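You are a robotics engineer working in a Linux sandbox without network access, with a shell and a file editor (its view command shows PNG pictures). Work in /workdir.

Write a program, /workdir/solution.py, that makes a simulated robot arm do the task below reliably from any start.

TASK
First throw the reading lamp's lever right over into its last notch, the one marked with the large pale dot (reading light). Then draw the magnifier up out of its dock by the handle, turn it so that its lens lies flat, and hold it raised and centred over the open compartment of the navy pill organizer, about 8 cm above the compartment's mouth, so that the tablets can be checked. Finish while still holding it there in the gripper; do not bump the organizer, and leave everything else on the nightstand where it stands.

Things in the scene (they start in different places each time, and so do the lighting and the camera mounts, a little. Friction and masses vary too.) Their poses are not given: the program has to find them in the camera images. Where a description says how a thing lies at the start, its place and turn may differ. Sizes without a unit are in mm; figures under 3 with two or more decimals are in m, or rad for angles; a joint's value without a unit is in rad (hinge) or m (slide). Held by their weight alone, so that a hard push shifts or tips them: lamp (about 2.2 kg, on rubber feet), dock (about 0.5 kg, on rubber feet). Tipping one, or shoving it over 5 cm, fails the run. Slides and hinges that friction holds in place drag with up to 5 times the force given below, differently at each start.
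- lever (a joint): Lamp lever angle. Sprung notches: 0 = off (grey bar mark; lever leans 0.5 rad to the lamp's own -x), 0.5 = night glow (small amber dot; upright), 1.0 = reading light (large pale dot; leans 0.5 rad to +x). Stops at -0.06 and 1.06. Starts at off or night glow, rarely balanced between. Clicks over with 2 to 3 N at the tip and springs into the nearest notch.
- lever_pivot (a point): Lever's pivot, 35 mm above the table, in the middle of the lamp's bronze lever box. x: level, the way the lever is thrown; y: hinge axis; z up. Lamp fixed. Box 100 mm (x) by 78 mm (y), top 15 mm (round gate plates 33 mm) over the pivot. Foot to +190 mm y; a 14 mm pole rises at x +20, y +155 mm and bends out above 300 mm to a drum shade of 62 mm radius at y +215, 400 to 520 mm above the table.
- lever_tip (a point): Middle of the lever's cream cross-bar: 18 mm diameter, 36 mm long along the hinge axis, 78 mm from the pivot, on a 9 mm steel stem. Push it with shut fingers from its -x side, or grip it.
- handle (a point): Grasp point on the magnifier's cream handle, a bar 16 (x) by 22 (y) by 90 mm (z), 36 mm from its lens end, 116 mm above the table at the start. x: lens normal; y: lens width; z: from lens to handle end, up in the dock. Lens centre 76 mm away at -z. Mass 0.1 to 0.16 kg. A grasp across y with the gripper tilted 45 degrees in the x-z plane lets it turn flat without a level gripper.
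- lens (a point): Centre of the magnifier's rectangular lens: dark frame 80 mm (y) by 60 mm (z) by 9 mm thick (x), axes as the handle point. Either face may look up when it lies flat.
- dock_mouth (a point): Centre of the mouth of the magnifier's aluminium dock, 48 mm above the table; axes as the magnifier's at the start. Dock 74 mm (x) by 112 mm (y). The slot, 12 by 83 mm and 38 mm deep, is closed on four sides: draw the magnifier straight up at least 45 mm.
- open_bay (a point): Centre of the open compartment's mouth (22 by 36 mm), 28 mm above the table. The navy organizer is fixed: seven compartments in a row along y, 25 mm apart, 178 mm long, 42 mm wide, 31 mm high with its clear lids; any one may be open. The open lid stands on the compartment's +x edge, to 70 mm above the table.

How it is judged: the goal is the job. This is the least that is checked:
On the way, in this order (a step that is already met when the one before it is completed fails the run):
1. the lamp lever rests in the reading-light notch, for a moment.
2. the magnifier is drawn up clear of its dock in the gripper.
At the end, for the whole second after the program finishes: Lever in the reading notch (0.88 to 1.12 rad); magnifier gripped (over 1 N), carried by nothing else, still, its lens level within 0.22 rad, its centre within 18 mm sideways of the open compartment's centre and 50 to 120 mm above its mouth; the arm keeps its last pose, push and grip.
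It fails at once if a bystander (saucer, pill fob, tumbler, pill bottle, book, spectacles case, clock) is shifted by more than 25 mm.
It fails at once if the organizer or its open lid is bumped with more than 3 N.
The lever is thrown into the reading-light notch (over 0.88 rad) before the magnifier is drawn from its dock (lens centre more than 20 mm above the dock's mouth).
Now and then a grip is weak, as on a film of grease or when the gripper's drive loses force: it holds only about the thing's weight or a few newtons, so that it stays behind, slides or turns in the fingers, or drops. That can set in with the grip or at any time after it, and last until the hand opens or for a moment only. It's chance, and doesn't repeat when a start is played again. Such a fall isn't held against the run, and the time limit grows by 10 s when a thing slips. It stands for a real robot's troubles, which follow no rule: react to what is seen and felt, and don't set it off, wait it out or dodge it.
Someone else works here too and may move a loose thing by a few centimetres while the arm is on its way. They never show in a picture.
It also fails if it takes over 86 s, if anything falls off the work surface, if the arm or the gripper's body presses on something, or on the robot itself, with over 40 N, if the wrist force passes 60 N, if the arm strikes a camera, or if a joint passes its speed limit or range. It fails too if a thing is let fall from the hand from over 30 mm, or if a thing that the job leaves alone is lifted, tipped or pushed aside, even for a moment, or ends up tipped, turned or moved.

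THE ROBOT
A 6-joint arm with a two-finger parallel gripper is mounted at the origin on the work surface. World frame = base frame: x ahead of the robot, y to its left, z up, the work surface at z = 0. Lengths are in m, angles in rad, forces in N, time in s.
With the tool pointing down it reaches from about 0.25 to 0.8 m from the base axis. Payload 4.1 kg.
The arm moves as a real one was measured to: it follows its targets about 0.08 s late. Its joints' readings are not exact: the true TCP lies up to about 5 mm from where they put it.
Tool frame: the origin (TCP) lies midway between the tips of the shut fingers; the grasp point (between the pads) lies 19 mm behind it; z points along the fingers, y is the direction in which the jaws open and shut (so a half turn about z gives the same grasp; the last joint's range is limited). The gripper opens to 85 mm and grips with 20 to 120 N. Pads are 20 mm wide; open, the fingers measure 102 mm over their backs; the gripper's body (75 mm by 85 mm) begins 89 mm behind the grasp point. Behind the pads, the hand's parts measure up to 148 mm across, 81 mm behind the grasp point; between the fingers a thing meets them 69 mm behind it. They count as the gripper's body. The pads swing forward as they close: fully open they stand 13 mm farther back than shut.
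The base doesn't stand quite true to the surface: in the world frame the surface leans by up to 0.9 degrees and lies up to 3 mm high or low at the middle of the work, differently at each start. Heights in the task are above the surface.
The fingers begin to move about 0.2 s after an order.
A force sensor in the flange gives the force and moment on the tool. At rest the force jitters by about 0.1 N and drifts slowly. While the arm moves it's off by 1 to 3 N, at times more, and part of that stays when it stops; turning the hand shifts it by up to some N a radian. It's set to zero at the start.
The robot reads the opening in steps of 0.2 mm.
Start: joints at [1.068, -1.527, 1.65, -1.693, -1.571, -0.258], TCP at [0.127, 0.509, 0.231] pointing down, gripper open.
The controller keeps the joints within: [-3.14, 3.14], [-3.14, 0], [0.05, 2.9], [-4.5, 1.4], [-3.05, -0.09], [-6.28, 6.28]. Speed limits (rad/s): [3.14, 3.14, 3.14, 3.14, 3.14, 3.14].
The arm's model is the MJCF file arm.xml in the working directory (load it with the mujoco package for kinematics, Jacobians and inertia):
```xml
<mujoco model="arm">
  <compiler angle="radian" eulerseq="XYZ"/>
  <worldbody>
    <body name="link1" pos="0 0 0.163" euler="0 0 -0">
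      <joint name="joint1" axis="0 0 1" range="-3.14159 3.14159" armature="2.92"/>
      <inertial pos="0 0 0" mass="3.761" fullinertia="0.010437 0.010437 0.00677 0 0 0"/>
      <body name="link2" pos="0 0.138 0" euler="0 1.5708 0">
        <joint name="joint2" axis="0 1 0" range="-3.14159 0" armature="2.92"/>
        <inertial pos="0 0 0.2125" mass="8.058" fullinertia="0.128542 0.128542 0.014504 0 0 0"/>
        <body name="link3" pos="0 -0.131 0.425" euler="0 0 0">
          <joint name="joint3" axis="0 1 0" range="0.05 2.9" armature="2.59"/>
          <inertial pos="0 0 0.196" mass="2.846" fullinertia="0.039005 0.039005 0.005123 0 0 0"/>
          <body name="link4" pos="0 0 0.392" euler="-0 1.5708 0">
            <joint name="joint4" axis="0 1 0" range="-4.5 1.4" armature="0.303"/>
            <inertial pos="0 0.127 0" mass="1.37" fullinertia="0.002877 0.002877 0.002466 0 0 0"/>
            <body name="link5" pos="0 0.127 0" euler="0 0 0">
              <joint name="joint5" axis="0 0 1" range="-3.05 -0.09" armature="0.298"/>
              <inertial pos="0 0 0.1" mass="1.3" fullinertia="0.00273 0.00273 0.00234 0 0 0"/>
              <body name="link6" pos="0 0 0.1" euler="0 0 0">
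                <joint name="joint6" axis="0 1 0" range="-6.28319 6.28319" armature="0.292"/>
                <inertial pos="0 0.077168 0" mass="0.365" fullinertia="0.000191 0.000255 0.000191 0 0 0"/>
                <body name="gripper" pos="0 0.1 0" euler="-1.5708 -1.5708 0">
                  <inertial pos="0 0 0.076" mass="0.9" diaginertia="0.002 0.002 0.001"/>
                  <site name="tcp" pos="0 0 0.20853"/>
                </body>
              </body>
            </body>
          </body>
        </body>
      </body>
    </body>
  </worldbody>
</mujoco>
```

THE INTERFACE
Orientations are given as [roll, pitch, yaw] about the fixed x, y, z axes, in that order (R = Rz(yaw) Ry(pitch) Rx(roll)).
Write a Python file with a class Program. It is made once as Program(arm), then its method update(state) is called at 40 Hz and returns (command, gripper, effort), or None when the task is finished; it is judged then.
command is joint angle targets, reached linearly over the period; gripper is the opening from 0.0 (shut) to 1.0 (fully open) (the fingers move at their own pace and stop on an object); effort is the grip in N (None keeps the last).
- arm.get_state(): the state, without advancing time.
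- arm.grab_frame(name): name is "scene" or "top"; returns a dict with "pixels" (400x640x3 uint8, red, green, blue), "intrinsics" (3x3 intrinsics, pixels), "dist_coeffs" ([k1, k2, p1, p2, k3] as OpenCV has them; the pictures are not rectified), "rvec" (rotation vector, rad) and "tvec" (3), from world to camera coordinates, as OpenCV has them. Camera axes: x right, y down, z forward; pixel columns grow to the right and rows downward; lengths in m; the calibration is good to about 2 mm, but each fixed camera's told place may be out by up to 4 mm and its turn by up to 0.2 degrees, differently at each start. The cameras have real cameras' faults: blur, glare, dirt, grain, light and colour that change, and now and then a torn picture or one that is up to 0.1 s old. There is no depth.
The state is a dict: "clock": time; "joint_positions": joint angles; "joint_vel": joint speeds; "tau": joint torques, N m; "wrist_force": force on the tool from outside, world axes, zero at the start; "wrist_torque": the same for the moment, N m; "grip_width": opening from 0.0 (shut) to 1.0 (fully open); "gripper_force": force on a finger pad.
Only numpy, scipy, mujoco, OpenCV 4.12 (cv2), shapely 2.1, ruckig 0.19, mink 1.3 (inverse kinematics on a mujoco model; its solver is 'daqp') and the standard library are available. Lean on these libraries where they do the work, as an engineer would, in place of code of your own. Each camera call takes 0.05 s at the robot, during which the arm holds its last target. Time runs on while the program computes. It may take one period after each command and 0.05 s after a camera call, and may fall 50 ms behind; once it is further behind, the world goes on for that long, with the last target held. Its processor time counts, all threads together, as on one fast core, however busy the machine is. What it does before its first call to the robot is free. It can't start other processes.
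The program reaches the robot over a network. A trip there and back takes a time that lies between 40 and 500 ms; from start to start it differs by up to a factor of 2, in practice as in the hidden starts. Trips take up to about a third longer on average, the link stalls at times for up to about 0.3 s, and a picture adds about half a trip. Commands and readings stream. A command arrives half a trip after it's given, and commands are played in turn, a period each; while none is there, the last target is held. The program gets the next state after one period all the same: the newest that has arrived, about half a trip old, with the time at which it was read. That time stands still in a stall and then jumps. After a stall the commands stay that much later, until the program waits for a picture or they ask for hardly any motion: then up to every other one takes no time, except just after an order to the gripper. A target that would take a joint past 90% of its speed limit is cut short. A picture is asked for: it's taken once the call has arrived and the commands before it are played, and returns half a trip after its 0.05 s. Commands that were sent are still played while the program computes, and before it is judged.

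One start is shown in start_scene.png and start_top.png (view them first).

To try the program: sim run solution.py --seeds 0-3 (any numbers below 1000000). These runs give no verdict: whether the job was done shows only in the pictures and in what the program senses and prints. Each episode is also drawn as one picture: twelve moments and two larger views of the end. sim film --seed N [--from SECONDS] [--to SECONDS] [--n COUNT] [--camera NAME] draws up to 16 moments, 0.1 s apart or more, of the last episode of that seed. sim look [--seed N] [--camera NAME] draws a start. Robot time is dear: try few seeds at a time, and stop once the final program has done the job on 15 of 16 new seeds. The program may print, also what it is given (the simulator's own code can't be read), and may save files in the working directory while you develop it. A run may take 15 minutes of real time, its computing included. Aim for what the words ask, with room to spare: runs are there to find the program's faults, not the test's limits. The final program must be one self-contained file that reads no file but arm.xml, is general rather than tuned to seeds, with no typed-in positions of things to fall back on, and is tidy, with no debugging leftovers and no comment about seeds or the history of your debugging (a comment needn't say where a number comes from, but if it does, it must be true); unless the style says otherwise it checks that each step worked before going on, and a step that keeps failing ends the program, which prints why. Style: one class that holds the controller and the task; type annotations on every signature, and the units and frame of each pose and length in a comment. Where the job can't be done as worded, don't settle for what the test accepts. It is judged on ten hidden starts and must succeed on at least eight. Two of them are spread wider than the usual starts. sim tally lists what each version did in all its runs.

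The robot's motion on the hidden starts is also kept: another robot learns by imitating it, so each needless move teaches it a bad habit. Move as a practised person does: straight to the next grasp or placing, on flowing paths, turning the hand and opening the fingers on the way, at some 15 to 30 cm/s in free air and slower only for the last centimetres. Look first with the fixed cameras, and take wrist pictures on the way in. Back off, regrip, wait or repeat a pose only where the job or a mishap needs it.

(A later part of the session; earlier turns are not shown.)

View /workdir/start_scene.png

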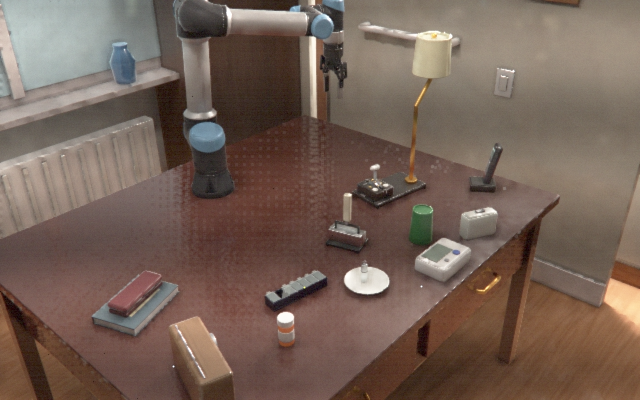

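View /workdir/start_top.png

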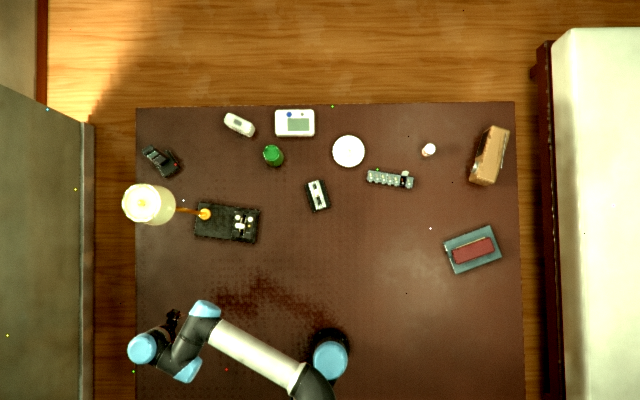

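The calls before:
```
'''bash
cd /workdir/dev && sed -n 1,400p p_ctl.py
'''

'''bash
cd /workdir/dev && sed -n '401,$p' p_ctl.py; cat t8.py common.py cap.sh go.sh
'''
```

```text


# ---------------------------------------------------------------- controller and task

class Program:
    """Runs the task as a generator that yields one command per period."""

    def __init__(self, arm: Any) -> None:
        cv2.setNumThreads(1)
        self.arm = arm
        model = mujoco.MjModel.from_xml_path("arm.xml")
        self.chain = mink.Configuration(model)
        self.reach_task = mink.FrameTask("tcp", "site", position_cost=1.0, orientation_cost=0.3)
        self.limits = [mink.ConfigurationLimit(model, min_distance_from_limits=0.04)]
        counts = [row[4] for row in ARM_SPHERES]
        self.sphere_bodies = np.repeat([model.body(row[0]).id for row in ARM_SPHERES], counts)
        self.sphere_centres = np.vstack([np.linspace(row[1], row[2], row[4]) for row in ARM_SPHERES])  # m, body frames
        self.sphere_radii = np.repeat([row[3] for row in ARM_SPHERES], counts)  # m
        self.sphere_spreads = np.repeat([(0, row[5], 0) for row in ARM_SPHERES], counts, axis=0)
        self.sphere_pairs = np.nonzero(self.sphere_bodies[:, None] - self.sphere_bodies >= 3)  # that could collide

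        self.state: dict[str, Any] = {}
        self.history: deque[dict[str, Any]] = deque(maxlen=400)  # the latest states
        self.joints = np.zeros(6)  # rad, last commanded
        self.tcp = np.eye(4)  # last commanded TCP pose, world frame
        self.opening = MAX_OPENING  # m, last commanded
        self.effort = GRIP  # N, last commanded
        self.first_views: dict[str, View] = {}  # from the start, with corrected calibration
        self.last_seen: dict[str, list[View]] = {}  # the corrected views in which a loose thing was last placed
        self.lamp, self.dock, self.organizer = np.zeros((3, 4))  # places (m, rad, world frame)
        self.tumbler = np.zeros(4)  # place (m, rad, world frame)
        self.lever = 0.0  # rad
        self.bay = 0.0  # m, the open compartment's y in the organizer's frame
        self.fallen: Array | None = None  # the magnifier's pose (world frame) when it lies outside its dock
        self.aim = np.eye(4)  # the chosen grasp: a TCP pose in the magnifier's frame
        self.held: Array | None = None  # the magnifier's pose in the TCP frame while it is carried
        self.steps = self.run()

    def update(self, state: dict[str, Any]) -> Command | None:
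        """The next command, or None once the task is done or given up."""
        self.state = state
        self.history.append(state)
        try:
            return next(self.steps, None)
        except RuntimeError as reason:
            self.note(f"giving up: {reason}")
            return None

    def note(self, text: str) -> None:
        """Print a line of progress."""
        print(f"{self.state['clock']:5.1f} s  {text}")

    # ------------------------------------------------------------ kinematics

    def forward(self, joints: Array) -> Array:
        """TCP pose (world frame) at the joint angles (rad)."""
        self.chain.update(np.asarray(joints, float))
        return self.chain.get_transform_frame_to_world("tcp", "site").as_matrix()

    def inverse(self, tcp: Array, near: Array) -> Array | None:
        """Joint angles (rad) close to `near` for a TCP pose (world frame), or None if out of reach."""
        self.chain.update(near)
        self.reach_task.set_target(mink.SE3.from_matrix(tcp))
        for _ in range(8):
            change = mink.solve_ik(self.chain, [self.reach_task], 1.0, "daqp", damping=1e-6, limits=self.limits)
            self.chain.integrate_inplace(change, 1.0)
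            if np.abs(change).max() < 0.01:
                reached = np.abs(self.reach_task.compute_error(self.chain)).max() < 1e-3
                return self.chain.q.copy() if reached else None
        return None

    def spheres(self, joints: Array, opening: float) -> Array:
        """Centres (m, world frame) of the arm's spheres at the joint angles (rad) and opening (m)."""
        self.chain.update(np.asarray(joints, float))
        turns = self.chain.data.xmat[self.sphere_bodies].reshape(-1, 3, 3)
        local = self.sphere_centres + opening * self.sphere_spreads
        return self.chain.data.xpos[self.sphere_bodies] + np.einsum("nij,nj->ni", turns, local)

    def silhouette(self, view: View, centres: Array) -> tuple[Array, Array]:
        """Pixel centres and radii of the arm's spheres, from their centres (m, world frame)."""
        distances = np.linalg.norm(centres - view["eye"], axis=1)
        return project(view, centres), 1 + self.sphere_radii * view["intrinsics"][0, 0] / distances

    # ------------------------------------------------------------ planning

    def obstacles(self, without: Sequence[str] = ()) -> Array:
        """Upright cylinders round the things: x, y, radius, bottom, top (m, world frame)."""
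        things = {  # place, and cylinders in the thing's own frame
            "lamp": (self.lamp, [(0.02, 0.215, 0.08, 0.39, 0.53), (0.02, 0.185, 0.035, 0.3, 0.4),
                                 (0.02, 0.155, 0.012, 0, 0.34), (0, 0, 0.06, 0, 0.055), (0, 0.12, 0.09, 0, 0.03)]),
            "lever": (self.lamp, [(LEVER_LENGTH * np.sin(self.lever - 0.5), 0, 0.02, 0, 0.122)]),
            "dock": (self.dock, [(0, y, 0.03, 0, 0.048) for y in (-0.035, 0, 0.035)]),
            "organizer": (self.organizer, [(0, y, 0.026, 0, 0.031) for y in np.linspace(-0.07, 0.07, 5)]
                          + [(0.022, self.bay, 0.013, 0, 0.07)]),
            "tumbler": (self.tumbler, [(0, 0, 0.036, 0, 0.11)]),
        }
        if self.fallen is None and self.held is None:
            things["handle"] = (self.dock, [(0, 0, 0.014, 0, 0.17), (0, 0, 0.04, 0, 0.07)])
        return np.array([(*(standing(place) @ (x, y, 0, 1))[:2], *size)
                         for name, (place, parts) in things.items() if name not in without
                         for x, y, *size in parts])

    def clearance(self, centres: Array, tcp: Array, cylinders: Array) -> float:
        """Least gap (m) of the arm's spheres and its load to the things, the base and the arm itself."""
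        outer, inner = self.sphere_pairs
        radii = self.sphere_radii
        own = np.linalg.norm(centres[outer] - centres[inner], axis=1) - radii[outer] - radii[inner]
        base = np.linalg.norm(centres[outer] - centres[outer, 2:].clip(0, 0.2) * UP, axis=1) - radii[outer] - 0.08
        if self.held is not None:
            centres = np.vstack([centres, (RIM @ (tcp @ self.held).T)[:, :3]])
            radii = np.r_[radii, np.full(len(RIM), 0.005)]
            if tcp[2, 3] > CARRY_HEIGHT - 0.025:  # leave room for it to swing down in the fingers
                centres, radii = np.vstack([centres, tcp[:3, 3] - 0.06 * UP]), np.r_[radii, 0.035]
        aside = np.linalg.norm(centres[:, None, :2] - cylinders[:, :2], axis=2) - cylinders[:, 2]
        above = np.maximum(centres[:, 2:] - cylinders[:, 4], cylinders[:, 3] - centres[:, 2:])
        things = np.hypot(np.maximum(aside, 0), np.maximum(above, 0)) - radii[:, None]
        return min(things.min(), own.min(), base.min())

    def room_at(self, tcp: Array, opening: float) -> float:
        """Clearance (m) at a TCP pose (world frame) and opening (m); very negative if it is out of reach."""
        joints = self.joints
        for share in np.linspace(0.1, 1, 10):
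            joints = self.inverse(between(self.tcp, tcp, share), joints)
            if joints is None:
                return -np.inf
        return self.clearance(self.spheres(joints, opening), tcp, self.obstacles())

    def route_cost(self, route: list[Array], opening: float, cylinders: Array, watched: Array | None,
                   hiding: float) -> float:
        """Joint travel (rad) along TCP poses (world frame), plus penalties for passing close to things,
        for nearing a singularity, and for hiding the `watched` points (m, world frame) at the end."""
        joints, previous, cost, tightest = self.joints, self.tcp, 0.0, np.inf
        for goal in route:
            shift, turn = goal[:3, 3] - previous[:3, 3], turn_between(previous, goal)
            count = int(max(np.linalg.norm(shift) / 0.06, np.linalg.norm(turn) / 0.35)) + 1  # m and rad per sample
            for number in range(count):
                tcp = between(previous, goal, (number + 1) / count)
                following = self.inverse(tcp, joints)
                if following is None:
                    return np.inf
                cost += np.linalg.norm((following - joints) * (1.5, 1.5, 1.2, 0.8, 0.8, 0.6))
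                cost += 3 * np.maximum(0.5 - np.abs([np.sin(following[4]), following[2]]), 0).sum()
                joints = following
                centres = self.spheres(joints, opening)
                gap = self.clearance(centres, tcp, cylinders)
                cost += 10 * max(0.0, MARGIN - gap)
                tightest = min(tightest, gap)
            previous = goal
        if watched is not None:
            for view in self.first_views.values():
                pixels, radii = self.silhouette(view, centres)
                gaps = np.linalg.norm(project(view, watched)[:, None] - pixels, axis=2) - radii
                cost += hiding * np.mean(gaps.min(1) < 2)
        return cost + 60 * max(0.0, MARGIN - tightest) + COLLISION_COST * (tightest < 0)

    def best_route(self, routes: list[list[Array]], opening: float, watched: Array | None = None,
                   hiding: float = 1.5, without: Sequence[str] = ()) -> list[Array]:
        """The cheapest of several lists of TCP poses (world frame), ignoring the things named."""
        cylinders = self.obstacles(without)
        costs = [self.route_cost(route, opening, cylinders, watched, hiding) for route in routes]
        if not np.isfinite(min(costs, default=np.inf)):
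            raise RuntimeError("the goal is out of the arm's reach")
        return routes[int(np.argmin(costs))]

    @staticmethod
    def ways(start: Array, goal: Array) -> list[list[Array]]:
        """Routes between TCP poses (world frame): straight, or bent upwards or towards the base."""
        middle = between(start, goal, 0.5)
        inward = -np.r_[middle[:2, 3], 0] / np.linalg.norm(middle[:2, 3])
        bends = (0.06 * UP, 0.06 * inward, 0.12 * inward, 0.05 * inward + 0.12 * UP)  # m
        return [[goal]] + [[pose(bend) @ middle, goal] for bend in bends]

    def nearer_grip(self, tcp: Array) -> Array:
        """The TCP pose (world frame) or its half turn about tool z, whichever is less to turn to."""
        return min((tcp, tcp @ pose(rotvec=np.pi * UP)), key=lambda each: np.linalg.norm(turn_between(self.tcp, each)))

    def free_spot(self) -> Array:
        """A point (m, world frame) on the table near the hand, with room round it for the magnifier."""
        brightness = features(table_map(self.first_views["top"], 0.0, WORK_AREA))[0]
        detail = np.abs(band_pass(brightness, 1.5, 5))
        room = CELL * cv2.distanceTransform((detail < 0.8).astype(np.uint8), cv2.DIST_L2, 5)
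        points = WORK_AREA[0] + CELL * np.indices(room.shape)[::-1].reshape(2, -1).T
        room = room.ravel()
        for x, y, radius, _, _ in self.obstacles():
            room = np.minimum(room, np.linalg.norm(points - (x, y), axis=1) - radius)
        # Room counts up to 0.16 m, less the way there and any straying from 0.5 +- 0.13 m off the base.
        merit = (np.minimum(room, 0.16) - 0.12 * np.linalg.norm(points - self.tcp[:2, 3], axis=1)
                 - np.maximum(np.abs(np.linalg.norm(points, axis=1) - 0.5) - 0.13, 0) * 5)
        return np.r_[points[np.argmax(merit)], self.organizer[2]]

    # ------------------------------------------------------------ motion

    def command(self) -> Command:
        """The command that holds the last targets."""
        return self.joints.copy(), self.opening / MAX_OPENING, self.effort

    def moved(self, offset: Vector) -> Array:
        """The commanded TCP pose shifted by `offset` (m, world frame)."""
        return pose(offset) @ self.tcp

    def glide(self, legs: list[Leg], stop: Callable[[], bool] | None = None, arch: float = 0.0) -> Steps:
        """Move along straight legs with blended corners, the last one arched upwards by `arch` m.

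        Returns False if `stop` ended the move early.
        """
        plan, previous, end, braking = [], self.tcp, 0.0, 0.0
        for goal, speed, opening in legs:
            turn, shift = turn_between(previous, goal), goal[:3, 3] - previous[:3, 3]
            length = max(np.linalg.norm(shift), TURN_RADIUS * np.linalg.norm(turn), 1e-5)
            request, profile = ruckig.InputParameter(1), ruckig.Trajectory(1)
            request.target_position, request.max_velocity = [length], [speed]
            request.max_acceleration, request.max_jerk = [0.8], [5.0]
            ruckig.Ruckig(1).calculate(request, profile)
            ramp = sum(profile.profiles[0][0].t[:3])
            begin = end - min(ramp, braking)
            plan.append((begin, profile, length, shift, turn, opening))
            previous, end, braking = goal, begin + profile.duration, ramp

        start, clock, rate, stopping = self.tcp, 0.0, 1.0, False
        while clock < end and rate > 0:
            stopping = stopping or (stop is not None and stop())
            rate -= 0.25 * stopping
            clock += PERIOD * rate
            tcp = start.copy()
            for begin, profile, length, shift, turn, opening in plan:
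                share = profile.at_time(np.clip(clock - begin, 0, profile.duration))[0][0] / length
                tcp[:3, :3] = pose(rotvec=share * turn)[:3, :3] @ tcp[:3, :3]
                tcp[:3, 3] += share * shift
                if clock > begin and not stopping:
                    self.opening = opening
            tcp[2, 3] += 4 * arch * share * (1 - share)
            joints = self.inverse(tcp, self.joints)
            if joints is None:
                raise RuntimeError("the path leaves the arm's reach")
            self.joints, self.tcp = joints, tcp
            yield self.command()
        return not stopping

    def travel(self, route: list[Array], first_opening: float, opening: float) -> Steps:
        """Move through free air along TCP poses (world frame); after a bump, go on higher up.

        The fingers stand at `first_opening` (m) on the first leg and at `opening` (m) after it.
        """
        legs = [(route[0], FAST, first_opening)] + [(each, FAST, opening) for each in route[1:]]
        if (yield from self.glide(legs, self.bump_guard(1.5 * BUMP))):
            return
        self.note("bumped into something; backing off")
        earlier = self.forward(self.history[max(0, len(self.history) - 12)]["joint_positions"])
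        yield from self.glide([(pose(0.03 * UP) @ earlier, NEAR, self.opening)])
        legs = [(pose(0.06 * UP) @ route[-1], NEAR, opening), (route[-1], SLOW, opening)]
        if not (yield from self.glide(legs, self.bump_guard(1.5 * BUMP))):
            raise RuntimeError("something is in the arm's way")

    def wait_for(self, done: Callable[[], bool], timeout: float) -> Steps:
        """Hold still until `done` or for `timeout` s; return whether it is done."""
        for _ in range(round(timeout / PERIOD)):
            if done():
                return True
            yield self.command()
        return done()

    def release(self, opening: float) -> Steps:
        """Open the fingers to `opening` (m) and wait until they have let go."""
        self.opening, self.effort, self.held = opening, GRIP, None
        yield from self.wait_for(lambda: self.width() > HANDLE_WIDTH + 0.012, 1.5)

    # ------------------------------------------------------------ feeling

    def width(self) -> float:
        """Opening of the fingers (m)."""
        return float(self.state["grip_width"]) * MAX_OPENING

    def holding(self) -> bool:
        """Whether the fingers have shut on the handle; under load they flex and read less than its width."""
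        return 0.006 < self.width() < HANDLE_WIDTH + 0.006

    def firm(self) -> bool:
        """Whether the handle is held with a good part of the force that was asked for."""
        return self.holding() and self.state["gripper_force"] > WEAK_GRIP

    def grip_failed(self) -> bool:
        """Whether the handle is gone, or the grip has been weak for more than a moment."""
        recent = [state for state in self.history if state["clock"] > self.state["clock"] - 0.5]
        return not self.holding() or all(state["gripper_force"] < WEAK_GRIP for state in recent + [self.state])

    def bump_guard(self, limit: float = BUMP, drift: float = 10.0) -> Callable[[], bool]:
        """A test for the wrist force changing by over `limit` N, beyond a sensor drift of `drift` N/s."""
        usual = np.array(self.state["wrist_force"], float)

        def bumped() -> bool:
            change = self.state["wrist_force"] - usual
            size = np.linalg.norm(change)
            usual[:] += change * min(1.0, drift * PERIOD / (size + 1e-9))
            return bool(size > limit)
        return bumped

    # ------------------------------------------------------------ looking

    def look(self, cameras: Sequence[str] = CAMERAS, frames: int = 1) -> list[View]:
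        """Views from the cameras named, with the pixels that the arm hides masked."""
        views = [make_view([self.arm.grab_frame(name) for _ in range(frames)]) for name in cameras]
        self.state = self.arm.get_state()
        centres = self.spheres(self.state["joint_positions"], self.width())
        for name, view in zip(cameras, views):
            view["intrinsics"] = self.first_views.get(name, view)["intrinsics"]
            for pixel, radius in zip(*self.silhouette(view, centres)):
                cv2.circle(view["clear"], pixel.round().astype(int), round(radius), 0, -1)
        return views

    def survey(self) -> None:
        """Find the lamp and its lever's notch, the dock, the open compartment and the tumbler."""
        for attempt in range(TRIES):
            views = self.look(frames=1 + attempt)
            top, count = views[0], 5 + 2 * attempt
            guesses = search(top, FULL_DOCK, 0.05, WORK_AREA, HALF_TURN, count)
            dock_score, self.dock, views = locate(views, FULL_DOCK, guesses, 0.5, 1.2, 0.003)

            guesses = search(top, LAMP, 0.035, WORK_AREA, FULL_TURN, count)
            if attempt:  # glare may hide the lamp from above
                guesses += search(views[1], LEVER_BOX, 0.05, WORK_AREA, FULL_TURN, 3)
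            lamp_score, self.lamp, lamp_views = locate(views, LAMP, guesses, 0.38, 0.5, 0.003)

            guesses = search(top, ORGANIZER, 0.03, WORK_AREA, HALF_TURN, count)
            _, row, row_views = locate(views, ORGANIZER, guesses, 0.6, 0.5, 0.003)
            *_, (runner_up, _), (bay_score, self.bay) = sorted(
                (likeness(row_views, on_table(organizer_with(bay))(row)), bay) for bay in BAY_PITCH * np.arange(-3, 4))
            self.organizer = locate(views, organizer_with(self.bay), [row], 0.6, 0.5, 0.003)[1]

            margins = np.array([dock_score, lamp_score, bay_score, bay_score - runner_up]) / (0.44, 0.3, 0.55, 0.05)
            if margins.min() > 1 - 0.1 * attempt:
                break
        else:
            raise RuntimeError("the lamp, the dock and the open compartment cannot all be made out")
        self.first_views = dict(zip(CAMERAS, views))
        self.last_seen = {"lamp": lamp_views, "dock": views}
        self.lever = self.read_lever(lamp_views, (0.0, 0.25, 0.5))[1]
        red, green, blue = cv2.split(cv2.GaussianBlur(table_map(top, 0.07, WORK_AREA), (0, 0), 3))
        self.tumbler[:2] = WORK_AREA[0] + CELL * np.array(cv2.minMaxLoc(green - np.maximum(red, blue))[3])
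        self.note(f"lamp at {millimetres(self.lamp[:2])} with its lever at {self.lever} rad, dock at "
                  f"{millimetres(self.dock[:2])}, open compartment at {millimetres(self.over_bay(0)[:2])}")

    def read_lever(self, views: list[View], angles: Vector) -> tuple[float, float]:
        """The likeness and the angle (rad) of the likeliest of the lever's `angles`."""
        nudges = ((0, 0), (1.5, 0), (-1.5, 0), (0, 1.5), (0, -1.5))  # pixels
        nudged = [[shifted(view, np.array(nudge)) for view in views] for nudge in nudges]
        return max((likeness(each, on_table(cross_bar_at(angle))(self.lamp)), angle)
                   for angle in angles for each in nudged)

    def relocate(self, name: str, views: list[View], patches: list[Patch], guesses: list[Array]) -> Array:
        """The place of a loose thing that was at the first of the guessed places, or near it."""
        place = guesses[0]
        views = [{**view, "intrinsics": earlier["intrinsics"]} for view, earlier in zip(views, self.last_seen[name])]
        area, yaws = place[:2] + [[-0.3], [0.3]], place[3] + np.radians(np.arange(-30, 31, 10))  # m, rad
        found = [guess + (0, 0, place[2], 0) for guess in search(views[0], patches, 0.04, area, yaws, 3)
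                 if np.linalg.norm(guess[:2] - place[:2]) < 0.1]
        score, seen, views = locate(views, patches, guesses + found, 0.45, 0.5, 1e-4)
        if score < 0.22:
            self.note(f"the {name} is hard to see; taking it to be where it was")
            return place
        self.last_seen[name] = views
        return seen

    def follow(self, name: str, scene: View, patches: list[Patch], place: Array) -> Array:
        """The place of a loose thing, found afresh with both cameras if the scene view shows it moved."""
        match, offset = displacement(self.last_seen[name][1], scene, on_table(patches)(place), place[2] + 0.04)
        if match > 0.45 and np.linalg.norm(offset) < 0.002:
            return place
        seen = self.relocate(name, self.look(["top"]) + [scene], patches, [place, place + (*offset, 0, 0)])
        self.note(f"the {name} has moved by {millimetres(seen[:2] - place[:2])}")
        return seen

    def see_in_hand(self, glance: bool = False) -> float | None:
        """Update the magnifier's pose in the fingers; return how far it has turned (rad), None if unseen.

        With `glance`, the scene camera alone will do if it shows that nothing has slipped.
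        """
        def slid(slip: Array) -> Array:  # slip: x, y, z (m, magnifier frame), then a turn about its y (rad)
            return pose(rotvec=(0, slip[3], 0)) @ pose(slip[:3])

        def shape(slip: Array) -> list[Patch]:
            return placed(MAGNIFIER, expected @ slid(slip))

        def refined(guess: Array) -> tuple[float, Array]:
            slip, corrected = fit(views, shape, guess, (0.002, 0.002, 0.002, 0.03), (0.005, 0.004, 0.015, 0.3), 0.4)
            return likeness(corrected, shape(slip)), slip

        views: list[View] = []
        looks = [(["scene"], 1, 0.4), (["top"], 1, 0.3)] if glance else [(CAMERAS, 1, 0.3)]
        for cameras, frames, sure in looks + [(CAMERAS, 2, 0.22)]:
            views = self.look(cameras, frames) + (views if cameras == ["top"] else [])
            if not self.holding():
                break
            expected = self.forward(self.state["joint_positions"]) @ self.held
            close = [np.array([x, 0, z, 0]) for x in (-0.006, 0, 0.006) for z in (-0.005, 0, 0.005)]
            score, slip = refined(max(close, key=lambda guess: likeness(views, shape(guess), 0.7)))
            if len(views) == 1 and (abs(slip[3]) > 0.08 or np.linalg.norm(slip[:3]) > 0.013):
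                continue
            if len(views) == 2 and score < 0.52:  # it may have swung down or slid a long way
                turns = np.sign(expected[2, 0]) * np.radians(np.arange(0, 105, 8))
                guesses = [np.array([x, 0, z, turn]) for turn in turns
```

```text
                           for x in (-0.009, 0, 0.009) for z in np.arange(-0.048, 0.013, 0.012)]
                guesses.sort(key=lambda guess: -likeness(views, shape(guess), 1.5))
                other = max((refined(guess) for guess in guesses[:4]), key=lambda result: result[0])
                if other[0] > score + 0.1:
                    score, slip = other
            if score > sure:
                self.held = self.held @ slid(slip)
                return float(abs(slip[3]))
        return None

    def see_docked(self, views: list[View]) -> bool:
        """Place the dock afresh, and tell whether the magnifier stands in it."""
        self.dock = self.relocate("dock", views, FULL_DOCK, [self.dock])
        docked = likeness(views[1:], placed(HANDLE, standing(self.dock) @ pose(HANDLE_HEIGHT * UP))) > 0.33
        if docked:
            self.fallen = None
        return docked

    def see_fallen(self, views: list[View], near: Array, sure: float) -> bool:
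        """Look for the magnifier lying near a point (m, world frame); True if its likeness passes `sure`."""
        flat, before = pose(0.008 * UP, (0, np.pi / 2, 0)), list(self.first_views.values())

        def lying(params: Array) -> Array:  # params: the handle point's place, then roll and pitch (rad)
            return standing(params) @ pose(rotvec=(params[4], params[5], 0)) @ flat

        def shape(params: Array) -> list[Patch]:
            return placed(MAGNIFIER, lying(params))

        def novelty(seen: list[View], params: Array) -> float:  # what was there from the start is something else
            return likeness(seen, shape(params)) - 0.5 * max(0.0, likeness(before[:len(seen)], shape(params)))

        def refined(guess: Array, tilting: float) -> tuple[float, Array]:
            steps = (0.002, 0.002, 0.002, 0.03, tilting, tilting)  # m, rad; with no tilting it stays flat
            params, corrected = fit(views, shape, guess, steps, (0.05, 0.05, 0.002 + tilting / 4, 1, 0.2, 0.2), 0.6)
            return novelty(corrected, params), params

        places = search(views[0], placed(MAGNIFIER, flat), 0.01, near[:2] + [[-0.32], [0.32]], FULL_TURN, 8)
        guesses = sorted((np.r_[place[:2], self.dock[2], place[3], 0, 0] for place in places),
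                         key=lambda guess: -novelty(views[:1], guess))
        score, params = max((refined(guess, 0.0) for guess in guesses[:3]), key=lambda result: result[0])
        cylinders = self.obstacles(["handle"])
        outline = (np.vstack([RIM, [(0, 0, z, 1) for z in (-0.02, 0.015, 0.05)]]) @ lying(params).T)[:, None, :2]
        propped = (np.linalg.norm(outline - cylinders[:, :2], axis=2) < cylinders[:, 2])[:, cylinders[:, 3] == 0].any()
        if propped or score < 0.4:  # it may lean on something
            tilted = [guess + (0, 0, z, 0, roll, pitch) for guess in guesses[:2] for z in np.arange(0, 0.055, 0.009)
                      for roll in (-0.45, 0, 0.45) for pitch in np.arange(-0.6, 0.61, 0.2)]
            tilted.sort(key=lambda guess: -likeness(views, shape(guess), 1.0))
            other = max((refined(guess, 0.04) for guess in tilted[:4]), key=lambda result: result[0])
            if other[0] > score + (0.03 if propped else 0.25):
                score, params = other
        if score < sure or visible_share(views[0], shape(params)) < 0.6:
            return False
        self.fallen = lying(params)
        return True

    # ------------------------------------------------------------ the lever

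    def pushing(self, x: float, lift: float = 0.0) -> Array:
        """TCP pose (world frame) of the shut fingers at `x` (m, lamp frame), `lift` m over the push's path.

        The path is a parabola that climbs a little faster than the cross-bar, so that friction helps.
        """
        z = PUSH_APEX - (x + LEVER_GAP) ** 2 / (2 * PUSH_RADIUS) + lift
        return self.nearer_grip(standing(self.lamp) @ pose((x, 0, z), np.pi * np.sqrt([0.5, 0.5, 0])))

    def felt_click(self) -> bool:
        """Whether the fingers were lately pushed back on their way from the middle notch to the last."""
        to_lamp = np.linalg.inv(standing(self.lamp))
        for state in self.history:
            x, y, z, _ = to_lamp @ self.forward(state["joint_positions"])[:, 3]  # m, TCP in the lamp's frame
            force = to_lamp[1, :3] @ state["wrist_torque"] / TOOL_LENGTH  # N; steadier than the force reading
            if abs(x + 0.008) < 0.014 and abs(y) < 0.02 and z < PUSH_APEX + 0.006 and force > 1.3:
                return True
        return False

    def stroke(self) -> tuple[float, float]:
        """The TCP's x (m, lamp frame) just short of the cross-bar, and where the lever is sure to spring home."""
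        bar_now, bar_over = LEVER_LENGTH * np.sin(np.array([self.lever, 0.91]) - 0.5)
        return bar_now - LEVER_GAP - 0.016, bar_over - LEVER_GAP

    def go_behind_lever(self) -> Steps:
        """Shut the fingers and bring them behind the lever, far enough off for a lamp that is moved meanwhile."""
        entry, _ = self.stroke()
        back = pose(-0.032 * standing(self.lamp)[:3, 0])  # m, world frame
        poised, over = back @ self.pushing(entry), back @ back @ self.pushing(entry, 0.09)
        ways = [way[:-1] for way in self.ways(self.tcp, poised)] + self.ways(self.tcp, over)
        yield from self.travel(self.best_route([way + [poised] for way in ways], SHUT), SHUT, SHUT)

    def push_lever(self) -> Steps:
        """Push the lever over, and go on to the magnifier."""
        entry, finish = self.stroke()
        self.history.clear()
        legs = [(self.pushing(entry), FLICK, SHUT), (self.pushing(finish), FLICK, SHUT)]
        yield from self.glide(legs, self.bump_guard(2 * BUMP), arch=(finish - entry) ** 2 / (8 * PUSH_RADIUS))
        self.lever = 1.0
        yield from self.approach(self.moved(0.055 * UP - 0.015 * standing(self.lamp)[:3, 0]))  # m, up and back

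    def throw_lever(self) -> Steps:
        """Throw the lever into its last notch, and end with the open hand standing off from the handle."""
        clicked = False
        for attempt in range(TRIES):
            yield from self.go_behind_lever()
            scene = self.look(["scene"])[0]
            self.lamp = self.follow("lamp", scene, LAMP, self.lamp)
            if attempt:  # from here the arm hides nothing, and the lever may prove to be over after all
                clicked = self.read_lever([scene], NOTCHES)[1] == 1
            yield from self.push_lever()

            scene, pushed = self.look(["scene"])[0], self.lamp
            clicked = clicked or self.felt_click()
            score, self.lever = self.read_lever([scene], NOTCHES)
            if score < 0.45 or self.lever < 1:
                self.lamp = self.follow("lamp", scene, LAMP, self.lamp)
                if np.linalg.norm(self.lamp[:2] - pushed[:2]) > 0.012:  # m: what was felt was the lamp giving way
                    clicked = False
                score, self.lever = self.read_lever([scene], NOTCHES)
            if score < (0.5 if clicked else 0.35):  # the cross-bar is hidden or in shadow
                self.lever = 1.0 if clicked else 0.0
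            if self.lever == 1:
                self.note("the lever is in the reading notch")
                self.dock = self.follow("dock", scene, FULL_DOCK, self.dock)
                return
            self.note("the lever does not seem to have gone over")
        raise RuntimeError("the lever will not stay in the reading notch")

    # ------------------------------------------------------------ the magnifier

    def resting(self) -> Array:
        """The magnifier's pose (world frame) where it waits to be grasped."""
        return standing(self.dock) @ pose(HANDLE_HEIGHT * UP) if self.fallen is None else self.fallen

    def grasps(self) -> list[Array]:
        """TCP poses (world frame) across the handle's width: tilted at the dock, else from above."""
        magnifier = self.resting()
        if self.fallen is None:
            grasps = [pose(rotvec=(0, lean * 0.75 * np.pi, 0)) @ pose(PAD_SETBACK * UP) for lean in (-1, 1)]
        else:
            down = np.arctan2(-magnifier[2, 0], -magnifier[2, 2])
            grasps = [pose(along * UP, (0, down, 0)) @ pose(0.002 * UP) for along in (-0.012, 0.008, 0.028)]  # m
        return [self.nearer_grip(magnifier @ grasp) for grasp in grasps]

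    def approach(self, clear: Array) -> Steps:
        """Choose a grasp, and go by the TCP pose `clear` (world frame) to stand off from it, opening on the way."""
        opening, grasps = WIDE if self.fallen is None else NARROW, self.grasps()
        without = ["lever"] if self.opening == SHUT else []
        if self.fallen is not None:  # as near the lens as the things round it allow
            grasps = [max(grasps, key=lambda grasp: min(self.room_at(grasp, opening), 0.01))]
        routes = [[clear] + way for grasp in grasps for way in self.ways(clear, grasp @ pose(-STANDOFF * UP))]
        route = self.best_route(routes, opening, without=without)
        self.aim = np.linalg.inv(self.resting()) @ route[-1] @ pose(STANDOFF * UP)
        yield from self.travel(route, self.opening, opening)

    def feel_down(self, goal: Array) -> Steps:
        """Lower the open fingers round a fallen magnifier's handle, to a TCP pose (world frame) or as near
        it as leaves them room to close above the table, which is felt for."""
        opening = self.opening
        on_top = goal[2, 3] > self.dock[2] + 0.016  # m: it rests on some other thing, which is not to be touched
        legs = [(goal @ pose(-0.045 * UP), NEAR, opening), (goal @ pose(-0.002 * UP), 0.4 * SLOW, opening)]
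        touched = not (yield from self.glide(legs, self.bump_guard(5.0, 3.0)))
        if not touched and not on_top:
            yield from self.wait_for(lambda: False, 0.4)  # s for the force reading to settle
            touched = not (yield from self.glide([(goal @ pose((PAD_SWING + 0.001) * UP), CREEP, opening)],
                                                 self.bump_guard(3.0, 0.0)))
        if touched or not on_top:
            lowest = self.forward(self.state["joint_positions"]) if touched else self.tcp
            yield from self.glide([(lowest @ pose(-(PAD_SWING + 0.0015) * UP), NEAR, opening)])

    def grasp(self) -> Steps:
        """Close in on the handle and grip it; return the route for carrying it, or None without a firm grip."""
        goal, opening = self.resting() @ self.aim, self.opening
        standoff = goal @ pose(-STANDOFF * UP)
        if self.fallen is None:  # the offsets here are in m, in the goal's tool frame
            aside = np.linalg.norm((np.linalg.inv(goal) @ self.tcp)[:2, 3]) > 0.008
            legs = [(goal @ pose(-0.06 * UP), NEAR, opening)] if aside else []
            legs += [(goal @ pose(-0.008 * UP), NEAR, opening), (goal, NEAR, SHUT)]
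            if not (yield from self.glide(legs, self.bump_guard(6.0))) and self.opening != SHUT:
                self.note("the fingers ran into something")
                yield from self.glide([(standoff, NEAR, opening)])
                return None
        else:
            yield from self.feel_down(goal)
        held = np.linalg.inv(self.tcp) @ self.resting()
        held[1, 3] = 0.0  # the fingers centre it
        for _ in range(2):
            self.opening, self.held = SHUT, held
            yield self.command()
            route = self.carry_route([self.moved(DRAW * UP)], self.over_bay(HOLD_HEIGHT))  # while the fingers close
            yield from self.wait_for(lambda: self.firm() or self.width() < 0.004, 1.2)
            if self.firm():
                return route
            missed = not self.holding()
            self.note("the fingers missed the handle" if missed else "the grip is weak")
            yield from self.release(opening)
            if missed:
                break
        yield from self.glide([(standoff, NEAR, opening)])
        return None

    def over_bay(self, height: float) -> Array:
        """The point (m, world frame) `height` m above the open compartment's mouth."""
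        return (standing(self.organizer) @ (0, self.bay, BAY_HEIGHT + height, 1))[:3]

    def levelled(self, centre: Array, heading: float) -> Array:
        """TCP pose (world frame) for the lens flat at `centre` (m), its far end towards `heading` (rad)."""
        options = [pose(centre, heading * UP) @ pose(rotvec=(0, -np.pi / 2, 0)) @ pose(-LENS[:3], flip * UP)
                   @ np.linalg.inv(self.held) for flip in (0, np.pi)]
        return min(options, key=lambda tcp: tcp[2, 2])

    def heading(self) -> float:
        """Where the lens's far end points (rad about world z)."""
        x, y, _ = -(self.tcp @ self.held)[:3, 2]
        return float(np.arctan2(y, x))

    def carry_route(self, first: list[Array], target: Array) -> list[Array]:
        """TCP poses by `first` to the lens level above `target` (m), with room to come down (world frame)."""
        start = first[-1] if first else self.tcp
        high = np.r_[target[:2], self.organizer[2] + CARRY_HEIGHT]
        goals = [self.levelled(high, heading) for heading in np.radians(np.arange(-180, 180, 20))]
        routes = [first + [goal, pose(target - high) @ goal] for goal in goals
                  if np.linalg.norm(turn_between(start, goal)) < 2.7]
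        watched = target + [(x, y, z) for x in (-0.025, 0.025) for y in (-0.025, 0.025) for z in (0, 0.02)]
        return self.best_route(routes, HANDLE_WIDTH, watched, without=["dock"] if first else [])[:-1]

    def carry(self, lifted: Array, poised: Array) -> Steps:
        """Draw the magnifier up and over, by two TCP poses (world frame); return whether the grip held."""
        start, bumped = self.tcp, self.bump_guard(2 * BUMP)
        legs = [(between(start, lifted, 0.35), NEAR, SHUT), (lifted, FAST, SHUT), (poised, FAST, SHUT)]
        if (yield from self.glide(legs, lambda: bumped() or self.grip_failed())):
            return True
        self.note("the magnifier has slipped or caught on something")
        if self.tcp[2, 3] < start[2, 3] + 0.033:  # m: the lens has not left the slot
            yield from self.glide([(start, SLOW, SHUT)], self.bump_guard())
            yield from self.release(WIDE if self.fallen is None else NARROW)
        return False

    def present(self) -> Steps:
        """Lower the lens to its place, checking it before and after; return whether it is there."""
        target, slips = self.over_bay(HOLD_HEIGHT), 0
        for attempt in range(TRIES):
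            turn = self.see_in_hand(glance=attempt == 0) if self.holding() else None
            if turn is None or not (yield from self.wait_for(self.firm, 0.2)):
                self.note("the magnifier is not held as it should be")
                return False
            magnifier = self.tcp @ self.held
            error, tilt = (magnifier @ LENS)[:3] - target, np.arccos(min(1.0, abs(magnifier[2, 0])))
            if np.linalg.norm(error[:2]) < 0.008 and abs(error[2]) < 0.012 and tilt < 0.1:  # m (world frame), rad
                self.note(f"the lens is level within {tilt:.2f} rad and {millimetres(error)} from its place")
                return True
            if turn > 0.12:
                self.note(f"the magnifier has turned {turn:.2f} rad in the fingers")
                slips += 1
                if slips > 1 or turn > 0.45:
                    return False
            goal, bumped = self.levelled(target, self.heading()), self.bump_guard()
            if turn > 0.12 and self.route_cost([goal], HANDLE_WIDTH, self.obstacles(), None, 0) > COLLISION_COST:
                return False
            legs = [(pose(max(error[2], 0) * UP / 2) @ goal, NEAR, SHUT)] if turn > 0.12 else []
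            yield from self.glide(legs + [(goal, NEAR, SHUT)], lambda: bumped() or self.grip_failed())
        return False

    def lay_down(self, seated: Array) -> Steps:
        """Lay a slipping magnifier on a free part of the table; `seated` is its pose in the TCP frame
        as it was grasped. The lens's end is set down first and the handle pivots in a light grip."""
        self.held, spot = seated, self.free_spot()
        self.note(f"laying the magnifier down at {millimetres(spot[:2])} to grip it afresh")
        rise = [self.moved((CARRY_HEIGHT + 0.015 - self.tcp[2, 3]) * UP)] if self.tcp[2, 3] < CARRY_HEIGHT else []
        route = self.carry_route(rise, spot + 0.1 * UP)
        if not (yield from self.glide([(each, FAST, SHUT) for each in route], lambda: not self.holding())):
            return
        ahead = np.array([np.cos(self.heading()), np.sin(self.heading()), 0])
        if self.see_in_hand() is None:
            self.held = seated @ pose(rotvec=(0, np.sign((self.tcp @ seated)[2, 0]) * np.pi / 2, 0))
        magnifier = self.tcp @ self.held
        along = (np.linalg.inv(self.held) @ (0, 0, -0.012, 1))[2]  # m, the pads' z in the magnifier's frame
        pivot = (magnifier @ (0, 0, along, 1))[:3]  # m, world frame: where they pinch the handle
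        length = along + 0.106  # m from there to the lens's far end
        droop = np.clip(np.arctan2(magnifier[2, 2], -magnifier[:3, 2] @ ahead), 0, np.pi / 2)  # rad below level
        # The pivot's path (m): down to where the fingertips near the table, drawing back as the lens flattens.
        lowest = 0.016 + pivot[2] - self.tcp[2, 3]
        heights = np.linspace(max(length * np.sin(droop), lowest) + 0.015, lowest, 5)
        slopes = np.minimum(np.arcsin(np.minimum((heights[:-1] + 0.01) / length, 1)), min(droop, 1.25))
        backs = np.r_[0, np.cumsum(-np.diff(heights) * np.tan(slopes))]
        # A magnifier that hangs straight down is tipped forward first, so that it cannot jam on the table.
        tip = np.cross(ahead, UP) * max(0.0, droop - 1.15)
        poses = [pose(spot + height * UP + (backs[-1] / 2 - back - 0.03) * ahead, share * tip) @ pose(-pivot) @ self.tcp
                 for height, back, share in zip(heights, backs, (1, 1, 0.7, 0.3, 0))]
        yield from self.glide([(poses[0], NEAR, SHUT)], lambda: not self.holding())
        self.effort, bumped = LIGHT_GRIP, self.bump_guard(15.0, 2.0)
        yield from self.glide([(each, SLOW, SHUT) for each in poses[1:]], lambda: bumped() or not self.holding())

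    def stand_aside(self, near: Array) -> Steps:
        """Move the empty hand to where both cameras can see the table round a point (m, world frame)."""
        bearing, yaw = np.arctan2(near[1], near[0]), np.arctan2(self.tcp[1, 1], self.tcp[0, 1]) - np.pi / 2
        # Tool-down poses at a reach (m) from the base, swung (rad) from the point's bearing.
        stations = [pose((reach * np.cos(bearing + swing), reach * np.sin(bearing + swing), 0.25), yaw * UP)
                    @ pose(rotvec=(0, np.pi, 0)) for reach in (0.3, 0.42) for swing in (-0.7, -0.35, 0, 0.45, 0.8)]
        routes = [[station] for station in stations if np.linalg.norm(station - self.tcp) > 0.15]
        watched = near + [(x, y, 0.02) for x in (-0.08, 0, 0.08) for y in (-0.08, 0, 0.08)]
        yield from self.travel(self.best_route(routes, self.opening, watched, 6.0), self.opening, self.opening)

    def find_again(self) -> Steps:
        """Let go, find the magnifier wherever it has come to rest, and stand off from its handle."""
        near = self.tcp[:3, 3] * (1, 1, 0)
        if self.opening == SHUT:
            yield from self.release(NARROW)
        if self.tcp[2, 3] < 0.13:  # m: the fingers are still down by the handle
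            yield from self.glide([(pose(0.04 * UP) @ self.tcp @ pose(-0.06 * UP), FAST, self.opening)])
        for attempt in range(TRIES + 1):
            views = self.look(frames=1 + attempt // 2)
            if not (self.see_docked(views) or self.see_fallen(views, near, 0.45 if attempt < 2 else 0.3)):
                yield from self.stand_aside(near)
                continue
            self.note("the magnifier is in its dock" if self.fallen is None
                      else f"the magnifier lies at {millimetres(self.fallen[:3, 3])}")
            yield from self.approach(self.tcp)
            handle = self.resting()  # it may still have been moving when it was seen
            match, offset = displacement(views[1], self.look(["scene"])[0], placed(MAGNIFIER, handle), handle[2, 3])
            if match < 0.5 or np.linalg.norm(offset) < 0.006:
                return
            near = handle[:3, 3] * (1, 1, 0)
        raise RuntimeError("the magnifier is nowhere to be seen")

    # ------------------------------------------------------------ the task

    def run(self) -> Steps:
        """The whole task."""
        self.joints = np.array(self.state["joint_positions"], float)
        self.tcp = self.forward(self.joints)
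        self.survey()
        yield from self.throw_lever()
        for attempt in range(TRIES):
            if attempt:
                yield from self.find_again()
            route = yield from self.grasp()
            if route is not None:
                seated = self.held
                if (yield from self.carry(*route)) and (yield from self.present()):
                    self.note("done")
                    return
                if self.held is not None and self.holding():
                    yield from self.lay_down(seated)
        raise RuntimeError("the magnifier cannot be held over the compartment")
from common import *
import sys,time
from sol import *
cv2.setNumThreads(1)
for s in sys.argv[1:]:
    d=load(s); V=[make_view(d[n][:1]) for n in CAMERAS]
    for name,pt,h,Y,sl in (('dock',FULL_DOCK,.05,HALF_TURN,1.2),('lamp',LAMP,.035,FULL_TURN,.5),('org',ORGANIZER,.03,HALF_TURN,.5)):
        G=search(V[0],pt,h,WORK_AREA,Y,5); R=[locate(V,pt,[g],1,sl,.003) for g in G]; b=max(R,key=lambda r:r[0])
        print(s,name,np.round([r[0] for r in R],2),b[1].round(3),[round(likeness([v],on_table(pt)(b[1])),2) for v in b[2]])
        if name=='dock': V=b[2]
        if name=='org': print('   bays',[np.round([likeness(w,on_table(organizer_with(y))(b[1])) for y in BAY_PITCH*np.arange(-3,4)],2) for w in (b[2][:1],b[2][1:])])
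import pickle,numpy as np,cv2
np.set_printoptions(precision=4,suppress=True,linewidth=160)
def load(s):
    d=pickle.load(open(f'/workdir/data/s{s}.pkl','rb'))
    return {n:[f for f in d['frames'] if f['name']==n] for n in ('top','scene')}
def proj(f,P):
    return cv2.projectPoints(np.asarray(P,float).reshape(-1,3),np.array(f['rvec'],float),np.array(f['tvec'],float),np.array(f['intrinsics'],float),np.array(f['dist_coeffs'],float))[0].reshape(-1,2)
def avg(fs): return np.mean([np.asarray(f['pixels'],np.float32) for f in fs],0)
def save(n,im): cv2.imwrite('/workdir/pics/'+n+'.png',np.clip(im,0,255).astype(np.uint8)[...,::-1])
sim run dev/capture.py --seeds $1 | awk '/^seed/{s=$2; sub(":","",s)} /cap_/{print "mv "$1" /workdir/data/s"s".pkl"}' | sh
# go.sh seeds [fault file]
cd /workdir; cat dev/p_head.py dev/p_ctl.py > solution.py; cat solution.py dev/p_log.py $2 > dev/logged.py
sim run dev/logged.py --seeds $1 | tee dev/last.txt | grep -v 'data/run_'
awk '/^seed/{s=$2; sub(":","",s)} /data\/run_/{print "mv "$1" /workdir/data/r"s".pkl"}' dev/last.txt | sh
```

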